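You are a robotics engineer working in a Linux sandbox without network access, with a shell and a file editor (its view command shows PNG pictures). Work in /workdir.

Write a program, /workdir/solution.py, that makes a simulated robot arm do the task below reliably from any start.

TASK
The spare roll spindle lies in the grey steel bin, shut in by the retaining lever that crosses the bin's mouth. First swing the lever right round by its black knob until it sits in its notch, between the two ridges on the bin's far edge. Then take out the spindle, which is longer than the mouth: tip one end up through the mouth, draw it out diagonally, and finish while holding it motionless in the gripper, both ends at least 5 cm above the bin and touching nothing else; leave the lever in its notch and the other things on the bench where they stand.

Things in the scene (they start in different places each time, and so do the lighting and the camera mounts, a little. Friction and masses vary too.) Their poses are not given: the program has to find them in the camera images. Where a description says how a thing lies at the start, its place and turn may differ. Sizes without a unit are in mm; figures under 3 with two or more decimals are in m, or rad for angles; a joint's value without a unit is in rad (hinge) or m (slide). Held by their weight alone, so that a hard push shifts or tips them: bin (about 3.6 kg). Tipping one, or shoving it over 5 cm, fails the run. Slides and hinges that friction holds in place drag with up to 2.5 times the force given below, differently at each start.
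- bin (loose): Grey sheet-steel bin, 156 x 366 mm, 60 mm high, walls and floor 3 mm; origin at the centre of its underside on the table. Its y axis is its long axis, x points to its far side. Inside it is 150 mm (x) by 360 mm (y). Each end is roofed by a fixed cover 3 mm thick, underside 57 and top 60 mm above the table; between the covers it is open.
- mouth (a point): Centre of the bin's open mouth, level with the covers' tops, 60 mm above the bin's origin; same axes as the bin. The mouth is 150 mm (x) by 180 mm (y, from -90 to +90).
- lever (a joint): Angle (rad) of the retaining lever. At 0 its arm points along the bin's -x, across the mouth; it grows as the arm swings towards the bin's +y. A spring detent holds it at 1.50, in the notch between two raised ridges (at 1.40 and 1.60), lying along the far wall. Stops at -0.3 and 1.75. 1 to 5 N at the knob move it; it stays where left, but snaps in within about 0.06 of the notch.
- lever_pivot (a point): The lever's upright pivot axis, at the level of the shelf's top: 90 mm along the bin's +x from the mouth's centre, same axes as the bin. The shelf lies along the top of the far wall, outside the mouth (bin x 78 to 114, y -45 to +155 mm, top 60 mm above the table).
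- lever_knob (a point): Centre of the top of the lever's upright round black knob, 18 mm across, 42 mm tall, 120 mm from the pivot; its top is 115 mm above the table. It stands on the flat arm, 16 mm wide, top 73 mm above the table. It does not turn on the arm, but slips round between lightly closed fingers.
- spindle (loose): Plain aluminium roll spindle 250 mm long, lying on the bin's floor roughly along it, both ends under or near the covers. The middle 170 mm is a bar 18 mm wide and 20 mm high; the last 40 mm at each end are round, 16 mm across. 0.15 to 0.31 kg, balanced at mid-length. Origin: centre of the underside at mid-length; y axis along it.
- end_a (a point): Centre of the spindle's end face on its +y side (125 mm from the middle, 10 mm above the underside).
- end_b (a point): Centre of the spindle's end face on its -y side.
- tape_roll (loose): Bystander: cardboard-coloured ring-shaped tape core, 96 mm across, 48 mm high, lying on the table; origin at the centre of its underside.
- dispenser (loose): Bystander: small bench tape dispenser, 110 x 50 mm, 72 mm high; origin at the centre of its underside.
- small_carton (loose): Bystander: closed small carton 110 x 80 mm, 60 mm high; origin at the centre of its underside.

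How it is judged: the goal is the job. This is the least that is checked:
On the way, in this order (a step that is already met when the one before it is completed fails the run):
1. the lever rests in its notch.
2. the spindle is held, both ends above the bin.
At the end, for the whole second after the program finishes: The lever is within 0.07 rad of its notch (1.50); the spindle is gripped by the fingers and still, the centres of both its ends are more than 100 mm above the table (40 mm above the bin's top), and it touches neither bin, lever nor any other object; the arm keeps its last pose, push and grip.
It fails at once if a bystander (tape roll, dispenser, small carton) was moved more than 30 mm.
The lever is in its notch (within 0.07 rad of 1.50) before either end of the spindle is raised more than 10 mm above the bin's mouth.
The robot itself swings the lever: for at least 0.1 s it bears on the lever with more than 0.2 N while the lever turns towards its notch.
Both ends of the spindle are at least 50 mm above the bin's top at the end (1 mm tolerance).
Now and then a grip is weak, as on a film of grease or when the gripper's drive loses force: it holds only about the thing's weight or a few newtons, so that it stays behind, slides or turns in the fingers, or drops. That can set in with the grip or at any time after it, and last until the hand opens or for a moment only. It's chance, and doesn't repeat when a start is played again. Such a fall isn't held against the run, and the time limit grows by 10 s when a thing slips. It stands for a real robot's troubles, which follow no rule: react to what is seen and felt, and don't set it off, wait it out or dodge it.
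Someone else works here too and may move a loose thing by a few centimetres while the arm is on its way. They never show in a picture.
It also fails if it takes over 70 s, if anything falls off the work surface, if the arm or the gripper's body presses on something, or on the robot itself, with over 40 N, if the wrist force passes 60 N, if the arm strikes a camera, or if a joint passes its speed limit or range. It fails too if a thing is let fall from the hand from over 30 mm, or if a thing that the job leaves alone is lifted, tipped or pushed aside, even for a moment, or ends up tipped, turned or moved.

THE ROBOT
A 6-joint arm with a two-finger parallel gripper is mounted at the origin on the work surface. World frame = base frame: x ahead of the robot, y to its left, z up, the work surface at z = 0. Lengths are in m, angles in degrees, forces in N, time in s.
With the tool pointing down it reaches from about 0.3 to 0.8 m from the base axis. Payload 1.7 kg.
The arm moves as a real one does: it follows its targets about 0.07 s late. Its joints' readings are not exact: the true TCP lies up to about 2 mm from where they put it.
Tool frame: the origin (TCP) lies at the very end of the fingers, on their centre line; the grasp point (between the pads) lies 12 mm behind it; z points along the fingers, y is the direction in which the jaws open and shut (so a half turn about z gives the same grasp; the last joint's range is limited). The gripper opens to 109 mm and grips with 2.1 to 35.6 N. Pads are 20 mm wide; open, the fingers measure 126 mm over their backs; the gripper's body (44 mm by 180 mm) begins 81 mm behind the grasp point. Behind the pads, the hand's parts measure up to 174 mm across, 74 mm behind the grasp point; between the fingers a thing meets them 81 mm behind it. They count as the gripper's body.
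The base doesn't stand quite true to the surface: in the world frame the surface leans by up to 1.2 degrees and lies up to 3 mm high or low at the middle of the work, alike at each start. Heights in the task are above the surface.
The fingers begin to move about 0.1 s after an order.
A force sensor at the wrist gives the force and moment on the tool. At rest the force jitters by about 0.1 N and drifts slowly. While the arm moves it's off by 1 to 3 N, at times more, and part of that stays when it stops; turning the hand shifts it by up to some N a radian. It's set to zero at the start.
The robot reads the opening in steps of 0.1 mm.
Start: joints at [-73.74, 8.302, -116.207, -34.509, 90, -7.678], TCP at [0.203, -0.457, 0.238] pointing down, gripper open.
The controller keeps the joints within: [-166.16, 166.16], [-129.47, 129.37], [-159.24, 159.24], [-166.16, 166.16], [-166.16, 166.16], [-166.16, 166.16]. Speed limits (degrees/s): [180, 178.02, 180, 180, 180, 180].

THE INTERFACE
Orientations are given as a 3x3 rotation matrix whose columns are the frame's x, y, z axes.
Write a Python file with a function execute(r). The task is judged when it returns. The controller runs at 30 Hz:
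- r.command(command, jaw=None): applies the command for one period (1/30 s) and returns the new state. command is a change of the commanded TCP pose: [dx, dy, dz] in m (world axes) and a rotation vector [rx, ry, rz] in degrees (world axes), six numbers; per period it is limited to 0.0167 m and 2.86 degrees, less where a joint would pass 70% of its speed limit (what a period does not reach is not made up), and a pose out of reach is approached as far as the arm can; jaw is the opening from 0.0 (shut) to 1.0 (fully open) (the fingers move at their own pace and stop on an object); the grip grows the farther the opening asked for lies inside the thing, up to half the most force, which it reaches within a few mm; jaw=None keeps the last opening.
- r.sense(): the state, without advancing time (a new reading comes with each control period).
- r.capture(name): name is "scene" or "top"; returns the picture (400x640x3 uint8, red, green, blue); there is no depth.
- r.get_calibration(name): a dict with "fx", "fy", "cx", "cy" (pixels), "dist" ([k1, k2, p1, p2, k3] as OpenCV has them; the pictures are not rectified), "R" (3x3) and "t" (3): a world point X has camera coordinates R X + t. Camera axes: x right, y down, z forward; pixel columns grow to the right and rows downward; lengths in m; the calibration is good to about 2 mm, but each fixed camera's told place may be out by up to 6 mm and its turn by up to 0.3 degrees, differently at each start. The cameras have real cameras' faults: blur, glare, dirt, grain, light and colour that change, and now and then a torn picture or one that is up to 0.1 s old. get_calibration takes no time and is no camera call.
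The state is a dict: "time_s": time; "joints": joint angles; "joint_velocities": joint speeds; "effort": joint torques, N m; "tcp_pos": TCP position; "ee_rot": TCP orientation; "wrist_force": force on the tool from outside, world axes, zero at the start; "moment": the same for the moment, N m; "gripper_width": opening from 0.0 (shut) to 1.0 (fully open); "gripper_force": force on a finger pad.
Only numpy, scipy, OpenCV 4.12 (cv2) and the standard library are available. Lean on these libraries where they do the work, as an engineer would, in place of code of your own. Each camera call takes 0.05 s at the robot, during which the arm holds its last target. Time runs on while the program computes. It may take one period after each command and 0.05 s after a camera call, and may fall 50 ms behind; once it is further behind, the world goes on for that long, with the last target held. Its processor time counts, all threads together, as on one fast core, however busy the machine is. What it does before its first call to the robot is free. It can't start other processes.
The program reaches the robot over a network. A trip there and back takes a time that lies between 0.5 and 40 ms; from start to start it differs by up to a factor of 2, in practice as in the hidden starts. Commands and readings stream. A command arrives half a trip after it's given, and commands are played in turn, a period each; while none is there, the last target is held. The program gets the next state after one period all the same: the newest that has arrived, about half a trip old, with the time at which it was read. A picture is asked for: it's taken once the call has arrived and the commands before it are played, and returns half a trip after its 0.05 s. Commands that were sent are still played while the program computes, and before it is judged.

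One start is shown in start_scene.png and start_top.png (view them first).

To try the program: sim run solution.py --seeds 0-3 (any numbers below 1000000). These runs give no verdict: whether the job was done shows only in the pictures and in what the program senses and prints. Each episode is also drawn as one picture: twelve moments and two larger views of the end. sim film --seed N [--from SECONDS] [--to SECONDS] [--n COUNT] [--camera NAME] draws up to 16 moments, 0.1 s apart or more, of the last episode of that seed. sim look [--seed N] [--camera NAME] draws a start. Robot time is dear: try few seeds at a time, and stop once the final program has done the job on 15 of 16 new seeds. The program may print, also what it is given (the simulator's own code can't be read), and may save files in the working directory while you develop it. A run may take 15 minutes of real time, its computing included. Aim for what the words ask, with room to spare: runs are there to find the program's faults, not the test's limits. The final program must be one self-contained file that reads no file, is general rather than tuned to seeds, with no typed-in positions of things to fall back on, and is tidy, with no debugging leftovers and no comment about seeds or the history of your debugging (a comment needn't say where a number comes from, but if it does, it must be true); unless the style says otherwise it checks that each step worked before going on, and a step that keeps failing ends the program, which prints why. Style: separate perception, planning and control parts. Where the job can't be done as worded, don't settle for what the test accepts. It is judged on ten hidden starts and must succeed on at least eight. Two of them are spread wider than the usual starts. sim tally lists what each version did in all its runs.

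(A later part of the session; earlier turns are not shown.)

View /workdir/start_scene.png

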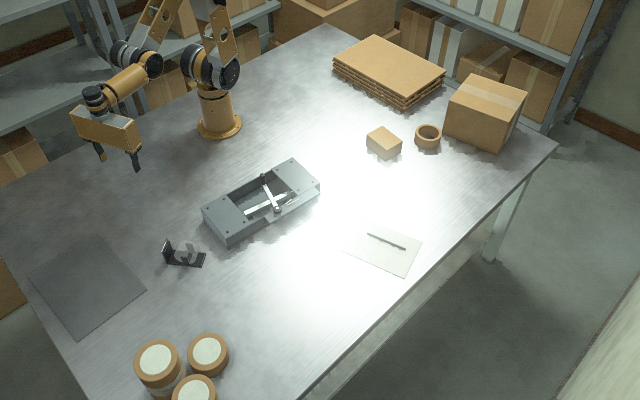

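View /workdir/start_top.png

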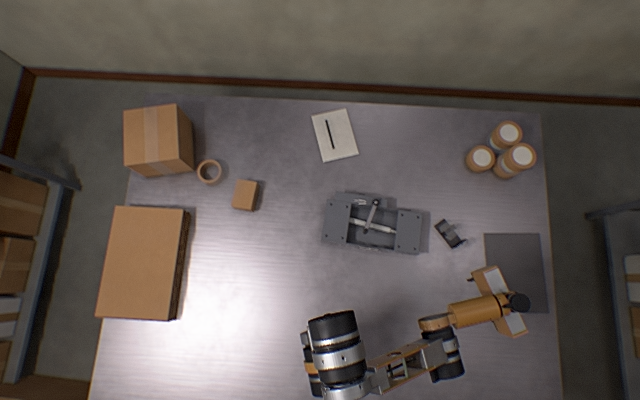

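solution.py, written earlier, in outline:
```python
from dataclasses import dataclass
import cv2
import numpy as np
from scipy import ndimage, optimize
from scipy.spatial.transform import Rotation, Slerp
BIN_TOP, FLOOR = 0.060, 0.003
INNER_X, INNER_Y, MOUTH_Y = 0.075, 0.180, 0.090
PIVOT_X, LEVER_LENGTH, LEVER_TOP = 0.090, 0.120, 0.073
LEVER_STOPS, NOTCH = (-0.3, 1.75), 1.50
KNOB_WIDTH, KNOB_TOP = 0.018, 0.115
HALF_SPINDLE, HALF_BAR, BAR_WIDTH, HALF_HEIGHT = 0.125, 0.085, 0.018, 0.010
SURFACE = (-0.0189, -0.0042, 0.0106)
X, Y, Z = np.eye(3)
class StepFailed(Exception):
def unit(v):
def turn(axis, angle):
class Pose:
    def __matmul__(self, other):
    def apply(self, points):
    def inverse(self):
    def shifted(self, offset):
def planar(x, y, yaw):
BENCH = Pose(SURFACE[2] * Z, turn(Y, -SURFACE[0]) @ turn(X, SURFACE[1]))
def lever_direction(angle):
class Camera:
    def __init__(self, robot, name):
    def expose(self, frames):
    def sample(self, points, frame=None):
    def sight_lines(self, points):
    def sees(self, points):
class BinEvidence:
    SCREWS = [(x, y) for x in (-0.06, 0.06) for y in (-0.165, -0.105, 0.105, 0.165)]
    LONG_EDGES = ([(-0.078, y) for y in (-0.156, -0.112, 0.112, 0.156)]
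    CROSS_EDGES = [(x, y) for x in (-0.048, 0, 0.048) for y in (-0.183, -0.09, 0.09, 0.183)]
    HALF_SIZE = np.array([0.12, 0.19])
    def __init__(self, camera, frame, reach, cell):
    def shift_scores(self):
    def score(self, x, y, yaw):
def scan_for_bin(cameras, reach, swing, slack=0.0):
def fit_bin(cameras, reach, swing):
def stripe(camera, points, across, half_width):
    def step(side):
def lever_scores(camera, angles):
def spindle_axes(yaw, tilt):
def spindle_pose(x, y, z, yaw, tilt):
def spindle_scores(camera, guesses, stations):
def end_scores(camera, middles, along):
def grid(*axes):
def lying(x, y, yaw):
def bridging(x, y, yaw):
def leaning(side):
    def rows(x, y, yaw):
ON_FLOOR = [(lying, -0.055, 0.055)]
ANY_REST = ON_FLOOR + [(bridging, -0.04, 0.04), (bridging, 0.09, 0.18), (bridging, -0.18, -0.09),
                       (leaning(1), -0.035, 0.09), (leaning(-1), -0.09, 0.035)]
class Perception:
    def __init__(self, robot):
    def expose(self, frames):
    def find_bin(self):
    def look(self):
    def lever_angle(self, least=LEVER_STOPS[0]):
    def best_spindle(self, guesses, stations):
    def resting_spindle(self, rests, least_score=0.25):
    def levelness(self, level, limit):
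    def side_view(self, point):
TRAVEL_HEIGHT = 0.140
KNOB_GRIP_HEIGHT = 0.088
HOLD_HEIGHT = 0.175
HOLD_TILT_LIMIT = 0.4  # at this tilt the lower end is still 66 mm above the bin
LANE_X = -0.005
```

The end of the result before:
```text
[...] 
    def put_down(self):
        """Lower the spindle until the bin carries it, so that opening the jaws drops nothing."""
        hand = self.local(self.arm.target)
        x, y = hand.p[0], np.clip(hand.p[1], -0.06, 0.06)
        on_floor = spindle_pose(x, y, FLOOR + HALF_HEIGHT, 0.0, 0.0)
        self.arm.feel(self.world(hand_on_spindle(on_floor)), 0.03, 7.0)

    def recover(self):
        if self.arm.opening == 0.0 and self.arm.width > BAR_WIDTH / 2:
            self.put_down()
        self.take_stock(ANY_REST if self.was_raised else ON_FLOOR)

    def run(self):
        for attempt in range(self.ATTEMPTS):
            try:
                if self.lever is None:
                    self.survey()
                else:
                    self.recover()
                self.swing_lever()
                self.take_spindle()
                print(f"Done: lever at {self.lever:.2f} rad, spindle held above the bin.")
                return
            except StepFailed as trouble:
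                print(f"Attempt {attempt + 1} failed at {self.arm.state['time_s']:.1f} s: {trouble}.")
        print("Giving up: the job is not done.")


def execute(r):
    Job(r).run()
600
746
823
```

```bash
cd /workdir; python3 - <<'E'
from solution import *
worst=0;jump=0
for x in(.42,.55,.66):
 for y in(-.25,-.1,0,.1,.25):
  for yaw in np.radians(np.arange(-60,61,15)):
   for a in(-.3,.1,.5):
    B=planar(x,y,yaw);p=np.radians(-66)
    path=[Pose(np.array([.203,-.457,.238]),np.array([[np.cos(p),np.sin(p),0],[np.sin(p),-np.cos(p),0],[0,0,-1]]))]
    sp=spindle_pose(0,0,.013,.15,0.);H=hand_on_spindle
    for pick,then in(([hand_on_knob(a,np.pi/2),hand_on_knob(a),hand_on_knob(NOTCH)],None),([H(holding_pose())],None),([H(sp),H(holding_pose())],[H(s) for s in [sp]+tipping_path()+drawing_path()+[turned_broadside(holding_pose(),unit(B.inverse().apply(np.array([1.35,-.7,1.1]))))]])):
        s=choose_wrist_side(path[-1],[B@h for h in pick]);path+=transit_path(path[-1],B@pick[0]@s)+[B@h@s for h in then or pick]
    t=np.linspace(0,len(path)-1,200);R=Slerp(range(len(path)),Rotation.from_matrix([q.R for q in path]))(t).as_matrix()
    P=np.column_stack([np.interp(t,range(len(path)),[q.p[i] for q in path]) for i in range(3)])
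    w=np.degrees([wrist_angle(Pose(*q)) for q in zip(P,R)]);worst=max(worst,abs(w).max());jump=max(jump,abs(np.diff(w)).max())
print('worst wrist',worst,'largest step',jump)
E
```

```text
worst wrist 164.83354774838853 largest step 12.513184768970145
```

```bash
cd /workdir; sim run solution.py --seeds 208-215 | grep -v drawn; sim tally solution.py; python3 -c "
import cv2,glob,numpy as np
L=[]
for s in range(200,216):
  im=cv2.imread(glob.glob('pics/film_*_%d.png'%s)[0])[810:1030,770:1020];im=cv2.resize(im,None,fx=1.9,fy=1.9,interpolation=cv2.INTER_CUBIC);cv2.putText(im,str(s),(5,22),0,.7,(0,0,255),2);L.append(im)
cv2.imwrite('z.png',np.vstack([np.hstack(L[j:j+4]) for j in range(0,16,4)]))"
```

View /workdir/z.png

```text
seed 208: ran (34.48 s, 1.14 s of it while the program computed)
  peaks (forces smoothed over 0.04 s; joint_speed as a share of its limit): {'wrist_N': 12.24, 'joint_speed': 0.4}
  printed:
    Done: lever at 1.53 rad, spindle held above the bin.
seed 209: ran (38.78 s, 1.03 s of it while the program computed)
  peaks (forces smoothed over 0.04 s; joint_speed as a share of its limit): {'wrist_N': 7.2, 'joint_speed': 0.4}
  printed:
    Gripping anew: 1.9 N lifted, 28 mm off balance.
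    Done: lever at 1.51 rad, spindle held above the bin.
seed 210: ran (58.59 s, 1.23 s of it while the program computed)
  peaks (forces smoothed over 0.04 s; joint_speed as a share of its limit): {'wrist_N': 14.59, 'joint_speed': 0.47}
  printed:
    Attempt 1 failed at 29.3 s: the hand met an obstacle.
    Gripping anew: 2.1 N lifted, 27 mm off balance.
    Gripping anew: 1.6 N lifted, 13 mm off balance.
    Done: lever at 1.51 rad, spindle held above the bin.
seed 211: ran (33.98 s, 0.97 s of it while the program computed)
  peaks (forces smoothed over 0.04 s; joint_speed as a share of its limit): {'wrist_N': 4.88, 'joint_speed': 0.4}
  printed:
    Done: lever at 1.50 rad, spindle held above the bin.
seed 212: ran (35.22 s, 1.06 s of it while the program computed)
  peaks (forces smoothed over 0.04 s; joint_speed as a share of its limit): {'wrist_N': 7.38, 'joint_speed': 0.4}
  printed:
    Done: lever at 1.49 rad, spindle held above the bin.
seed 213: ran (34.58 s, 1.14 s of it while the program computed)
  peaks (forces smoothed over 0.04 s; joint_speed as a share of its limit): {'wrist_N': 10.41, 'joint_speed': 0.4}
  printed:
    Done: lever at 1.48 rad, spindle held above the bin.
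seed 214: ran (32.99 s, 1.04 s of it while the program computed)
  peaks (forces smoothed over 0.04 s; joint_speed as a share of its limit): {'wrist_N': 5.55, 'joint_speed': 0.4}
  printed:
    Done: lever at 1.49 rad, spindle held above the bin.
seed 215: ran (31.88 s, 1.22 s of it while the program computed)
  peaks (forces smoothed over 0.04 s; joint_speed as a share of its limit): {'wrist_N': 6.94, 'joint_speed': 0.4}
  printed:
    Done: lever at 1.49 rad, spindle held above the bin.
8 run
version 1, grab.py: 12 runs, on seeds 0-11; peak wrist force 0 N, highest fall 0 mm, largest shift of a thing to be left alone 0 mm
version 2, ex.py: 2 runs, on seeds 0-1; peak wrist force 15 N, highest fall 0 mm, largest shift of a thing to be left alone 0 mm
version 3, dev.py: 3 runs, on seeds 0-2; peak wrist force 16 N, highest fall 0 mm, largest shift of a thing to be left alone 0 mm
version 4, dev.py: 8 runs, on seeds 3-10; peak wrist force 12 N, highest fall 0 mm, largest shift of a thing to be left alone 0 mm
version 5, drop.py: 3 runs, on seeds 5-6,9; peak wrist force 14 N, highest fall 59 mm, largest shift of a thing to be left alone 0 mm
version 6, dev.py: 8 runs, on seeds 9,11-17; peak wrist force 10 N, highest fall 0 mm, largest shift of a thing to be left alone 0 mm
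version 7, solution.py: 8 runs, on seeds 100-107; peak wrist force 17 N, highest fall 0 mm, largest shift of a thing to be left alone 0 mm
version 8, dev.py: 1 runs, on seeds 101; peak wrist force 7 N, highest fall 0 mm, largest shift of a thing to be left alone 0 mm
version 9, solution.py as it stands: 16 runs, on seeds 200-215; peak wrist force 15 N, highest fall 0 mm, largest shift of a thing to be left alone 0 mm
```

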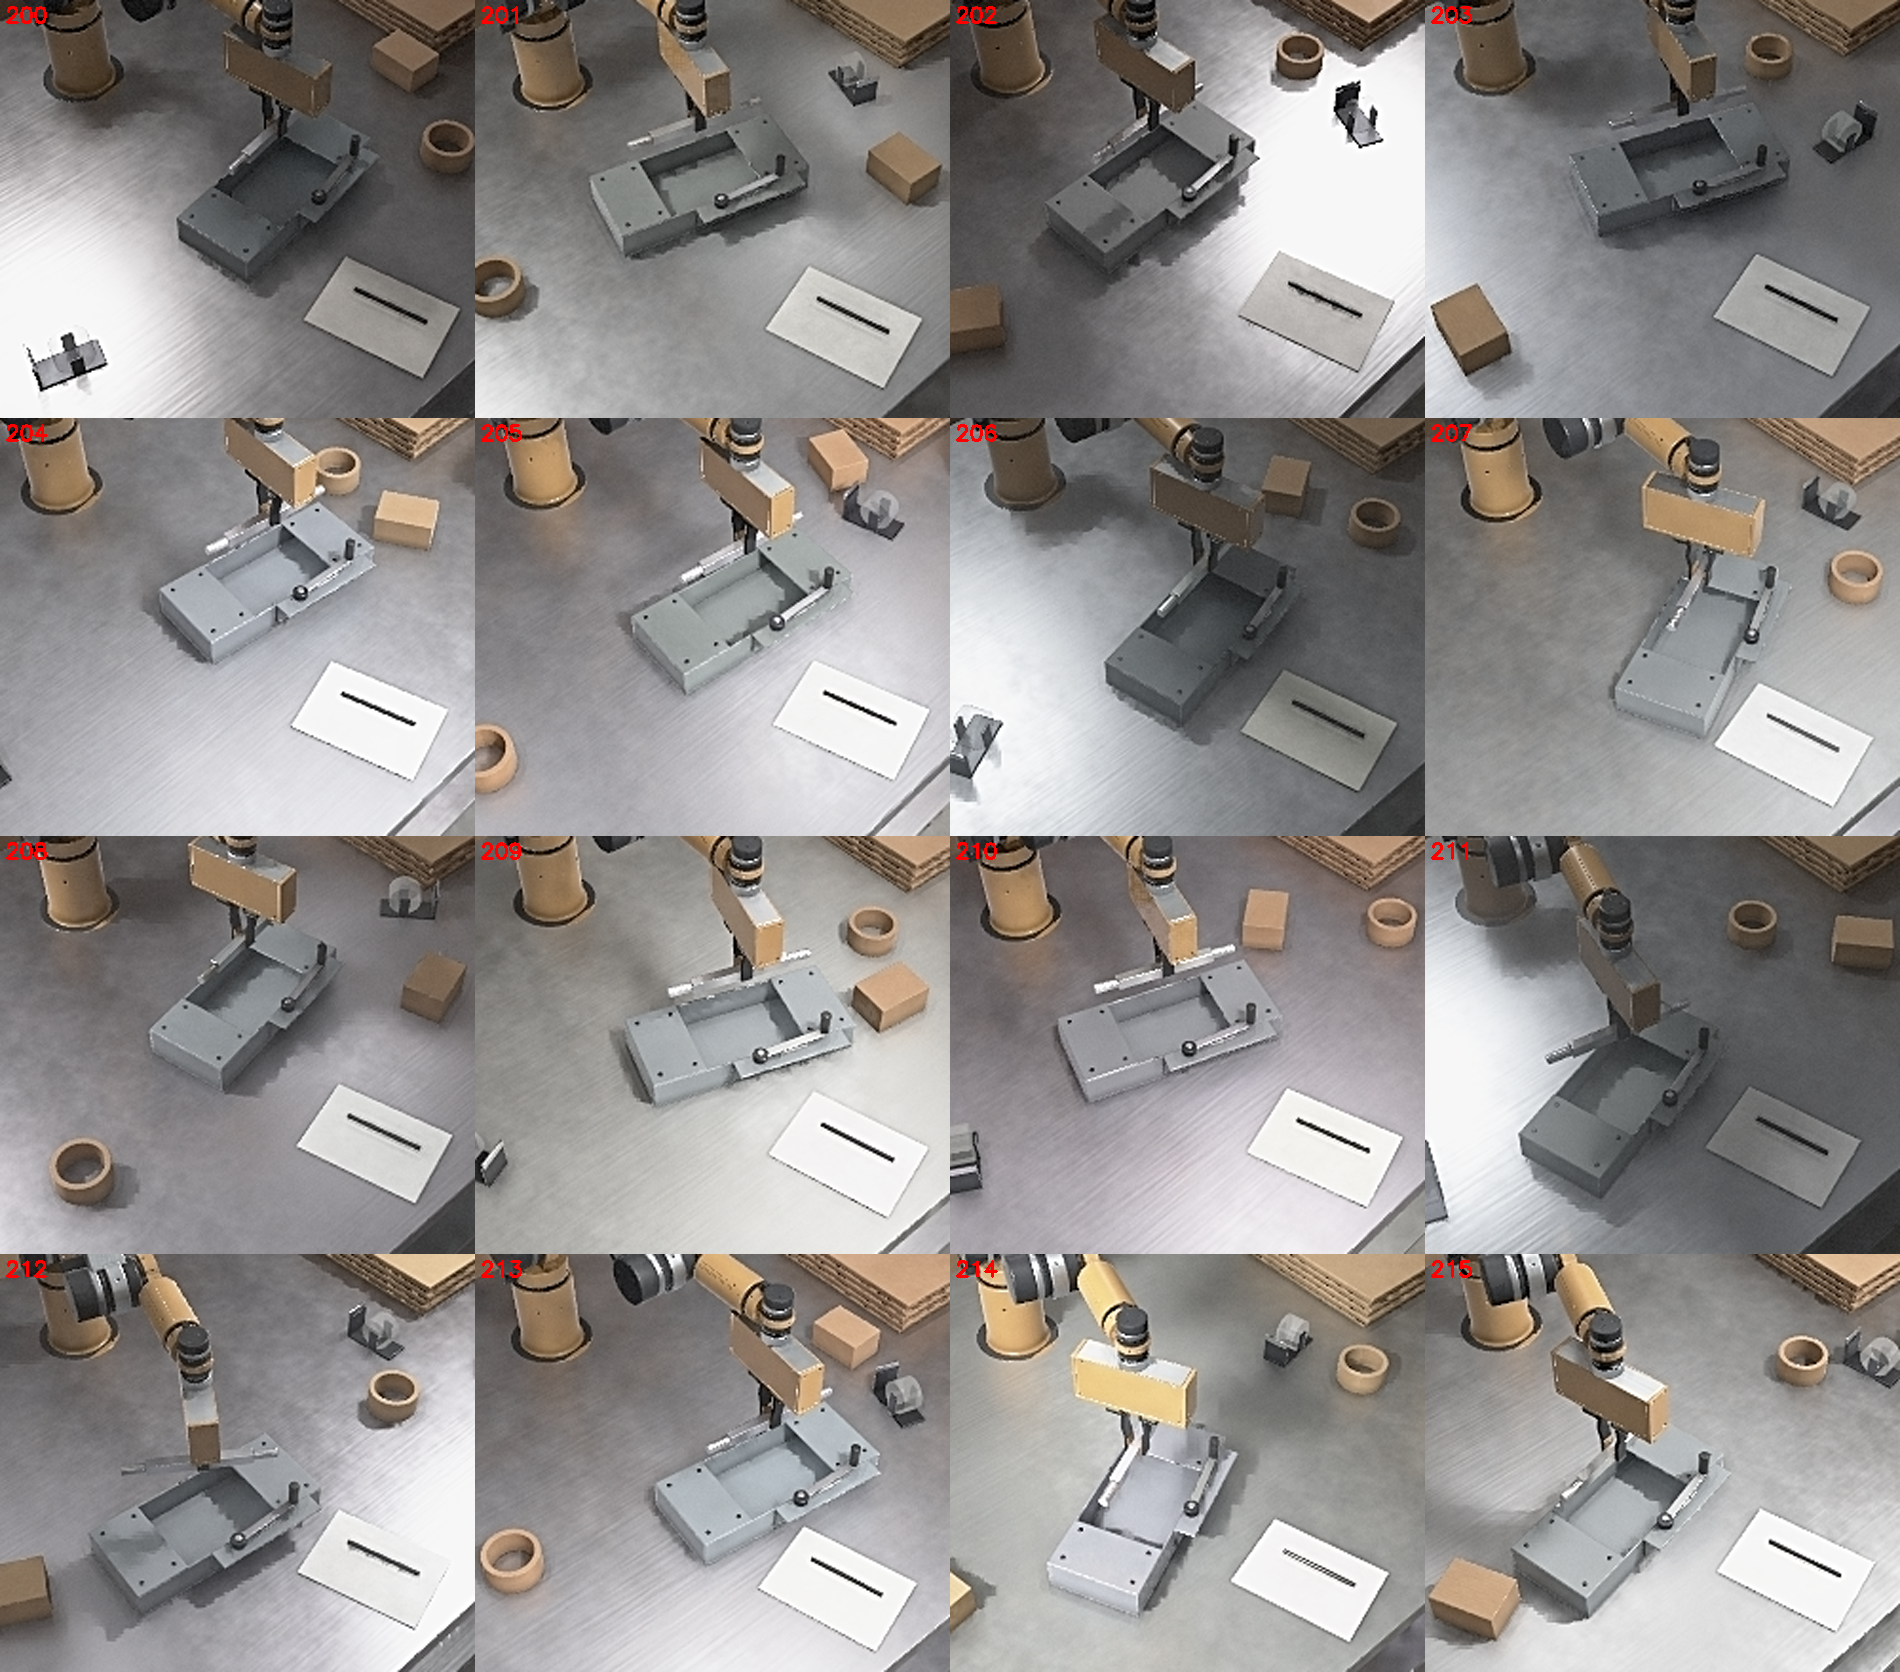

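```bash
cd /workdir; f=$(sim film --seed 210 --from 26.6 --to 29.35 --n 12 --camera scene | awk '{print $2}'); python3 -c "
import cv2,numpy as np
im=cv2.imread('$f');print(im.shape);h,w=im.shape[0]//3,im.shape[1]//4
L=[cv2.resize(im[r*h:(r+1)*h,c*w:(c+1)*w][int(.3*h):int(.7*h),int(.36*w):int(.68*w)],(470,440),interpolation=cv2.INTER_CUBIC) for r in range(3) for c in range(4)]
cv2.imwrite('z.png',np.vstack([np.hstack(L[j:j+4]) for j in range(0,12,4)]))"
mkdir -p dev; mv a_perc.py b_rest.py c_dev.py d_drop.py dev.py drop.py ex.py grab.py p1.py t?.py show.py util.py *.pkl o.txt o_*.png f.png data dev/; ls
```

View /workdir/z.png

```text
(675, 1200, 3)
dev
pics
solution.py
start_scene.png
start_top.png
z.png
```

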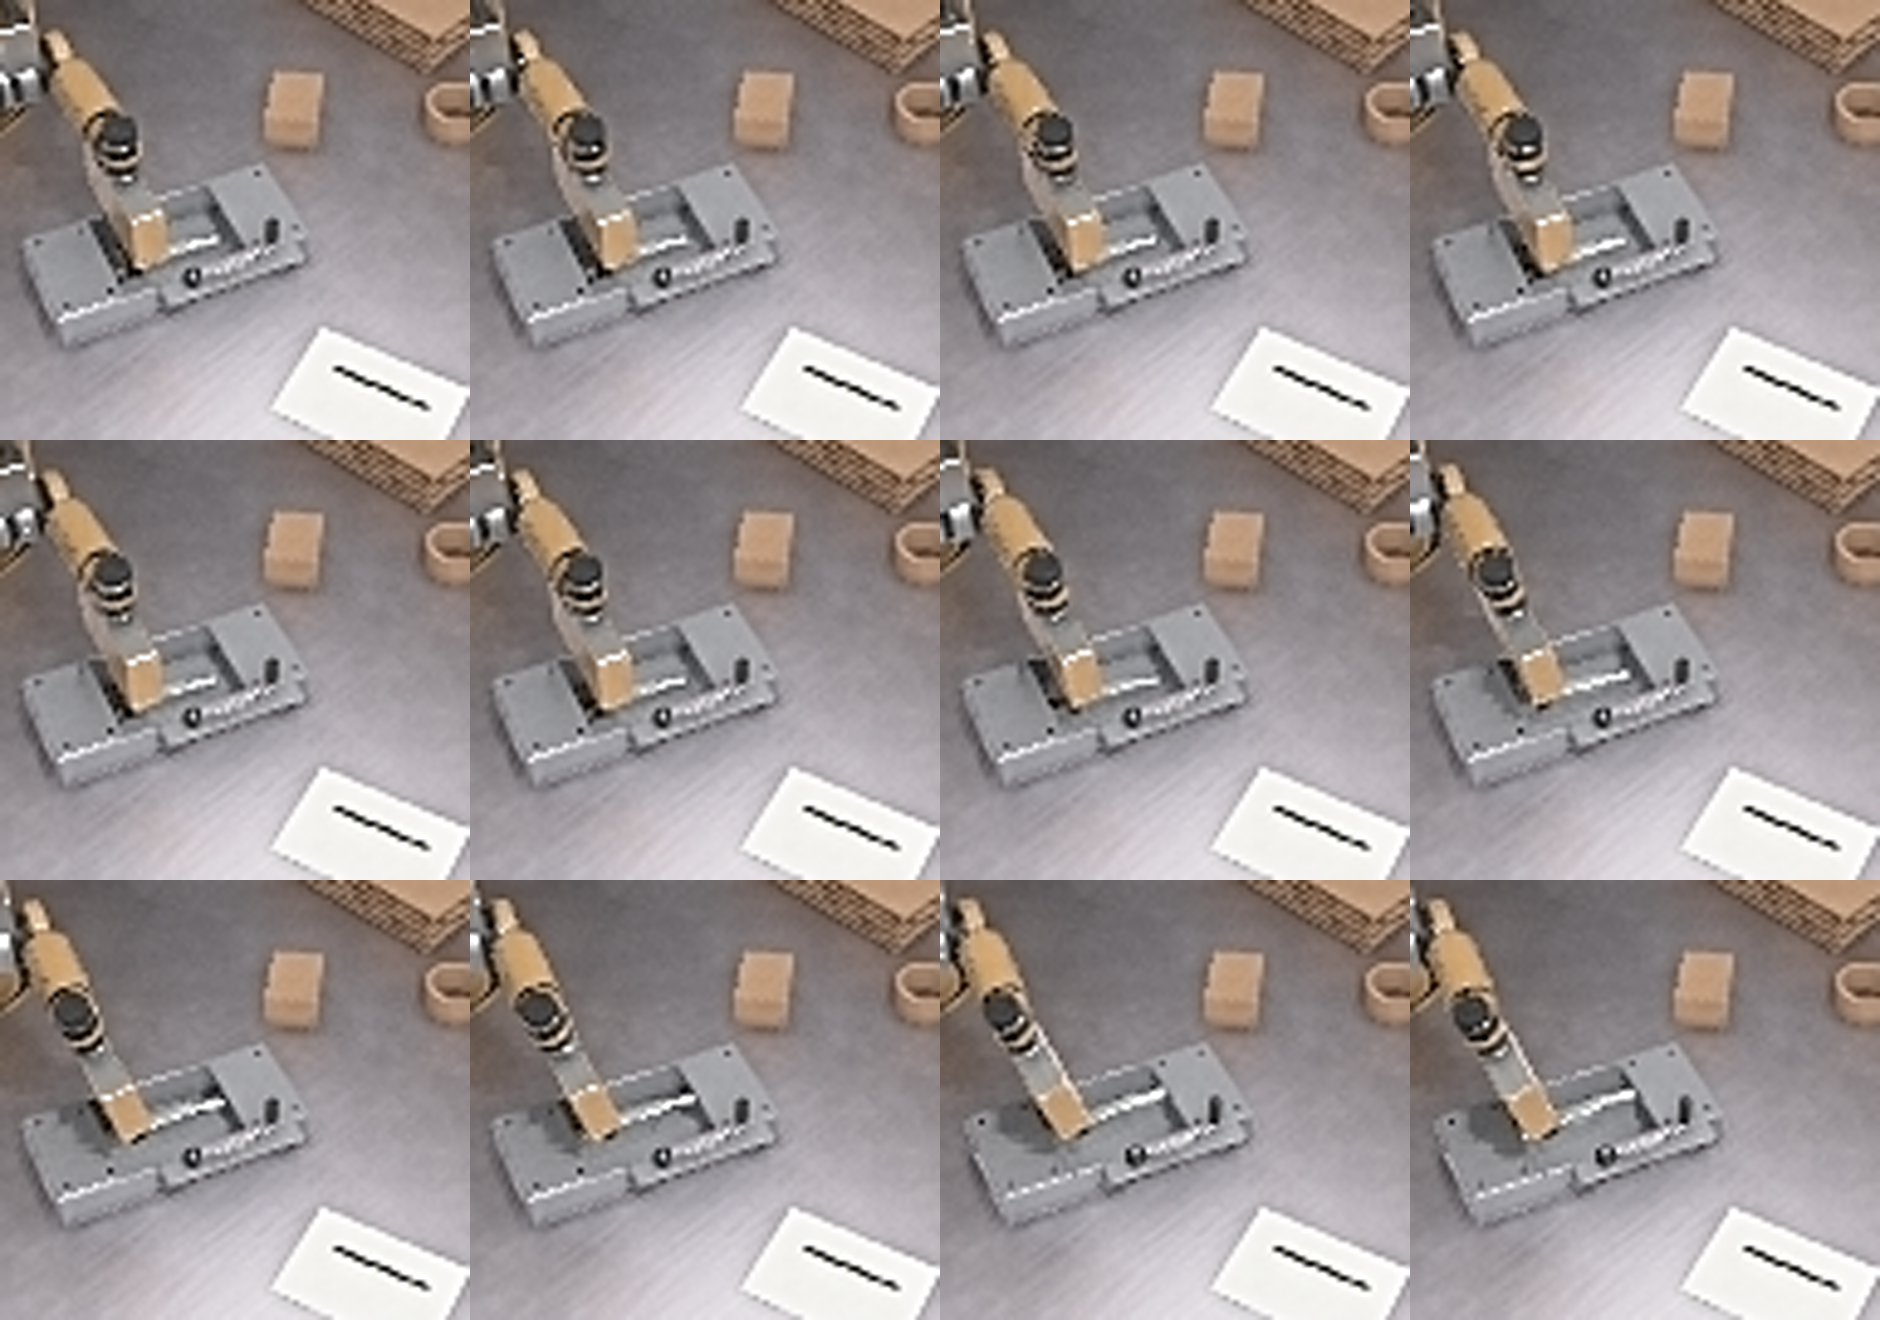

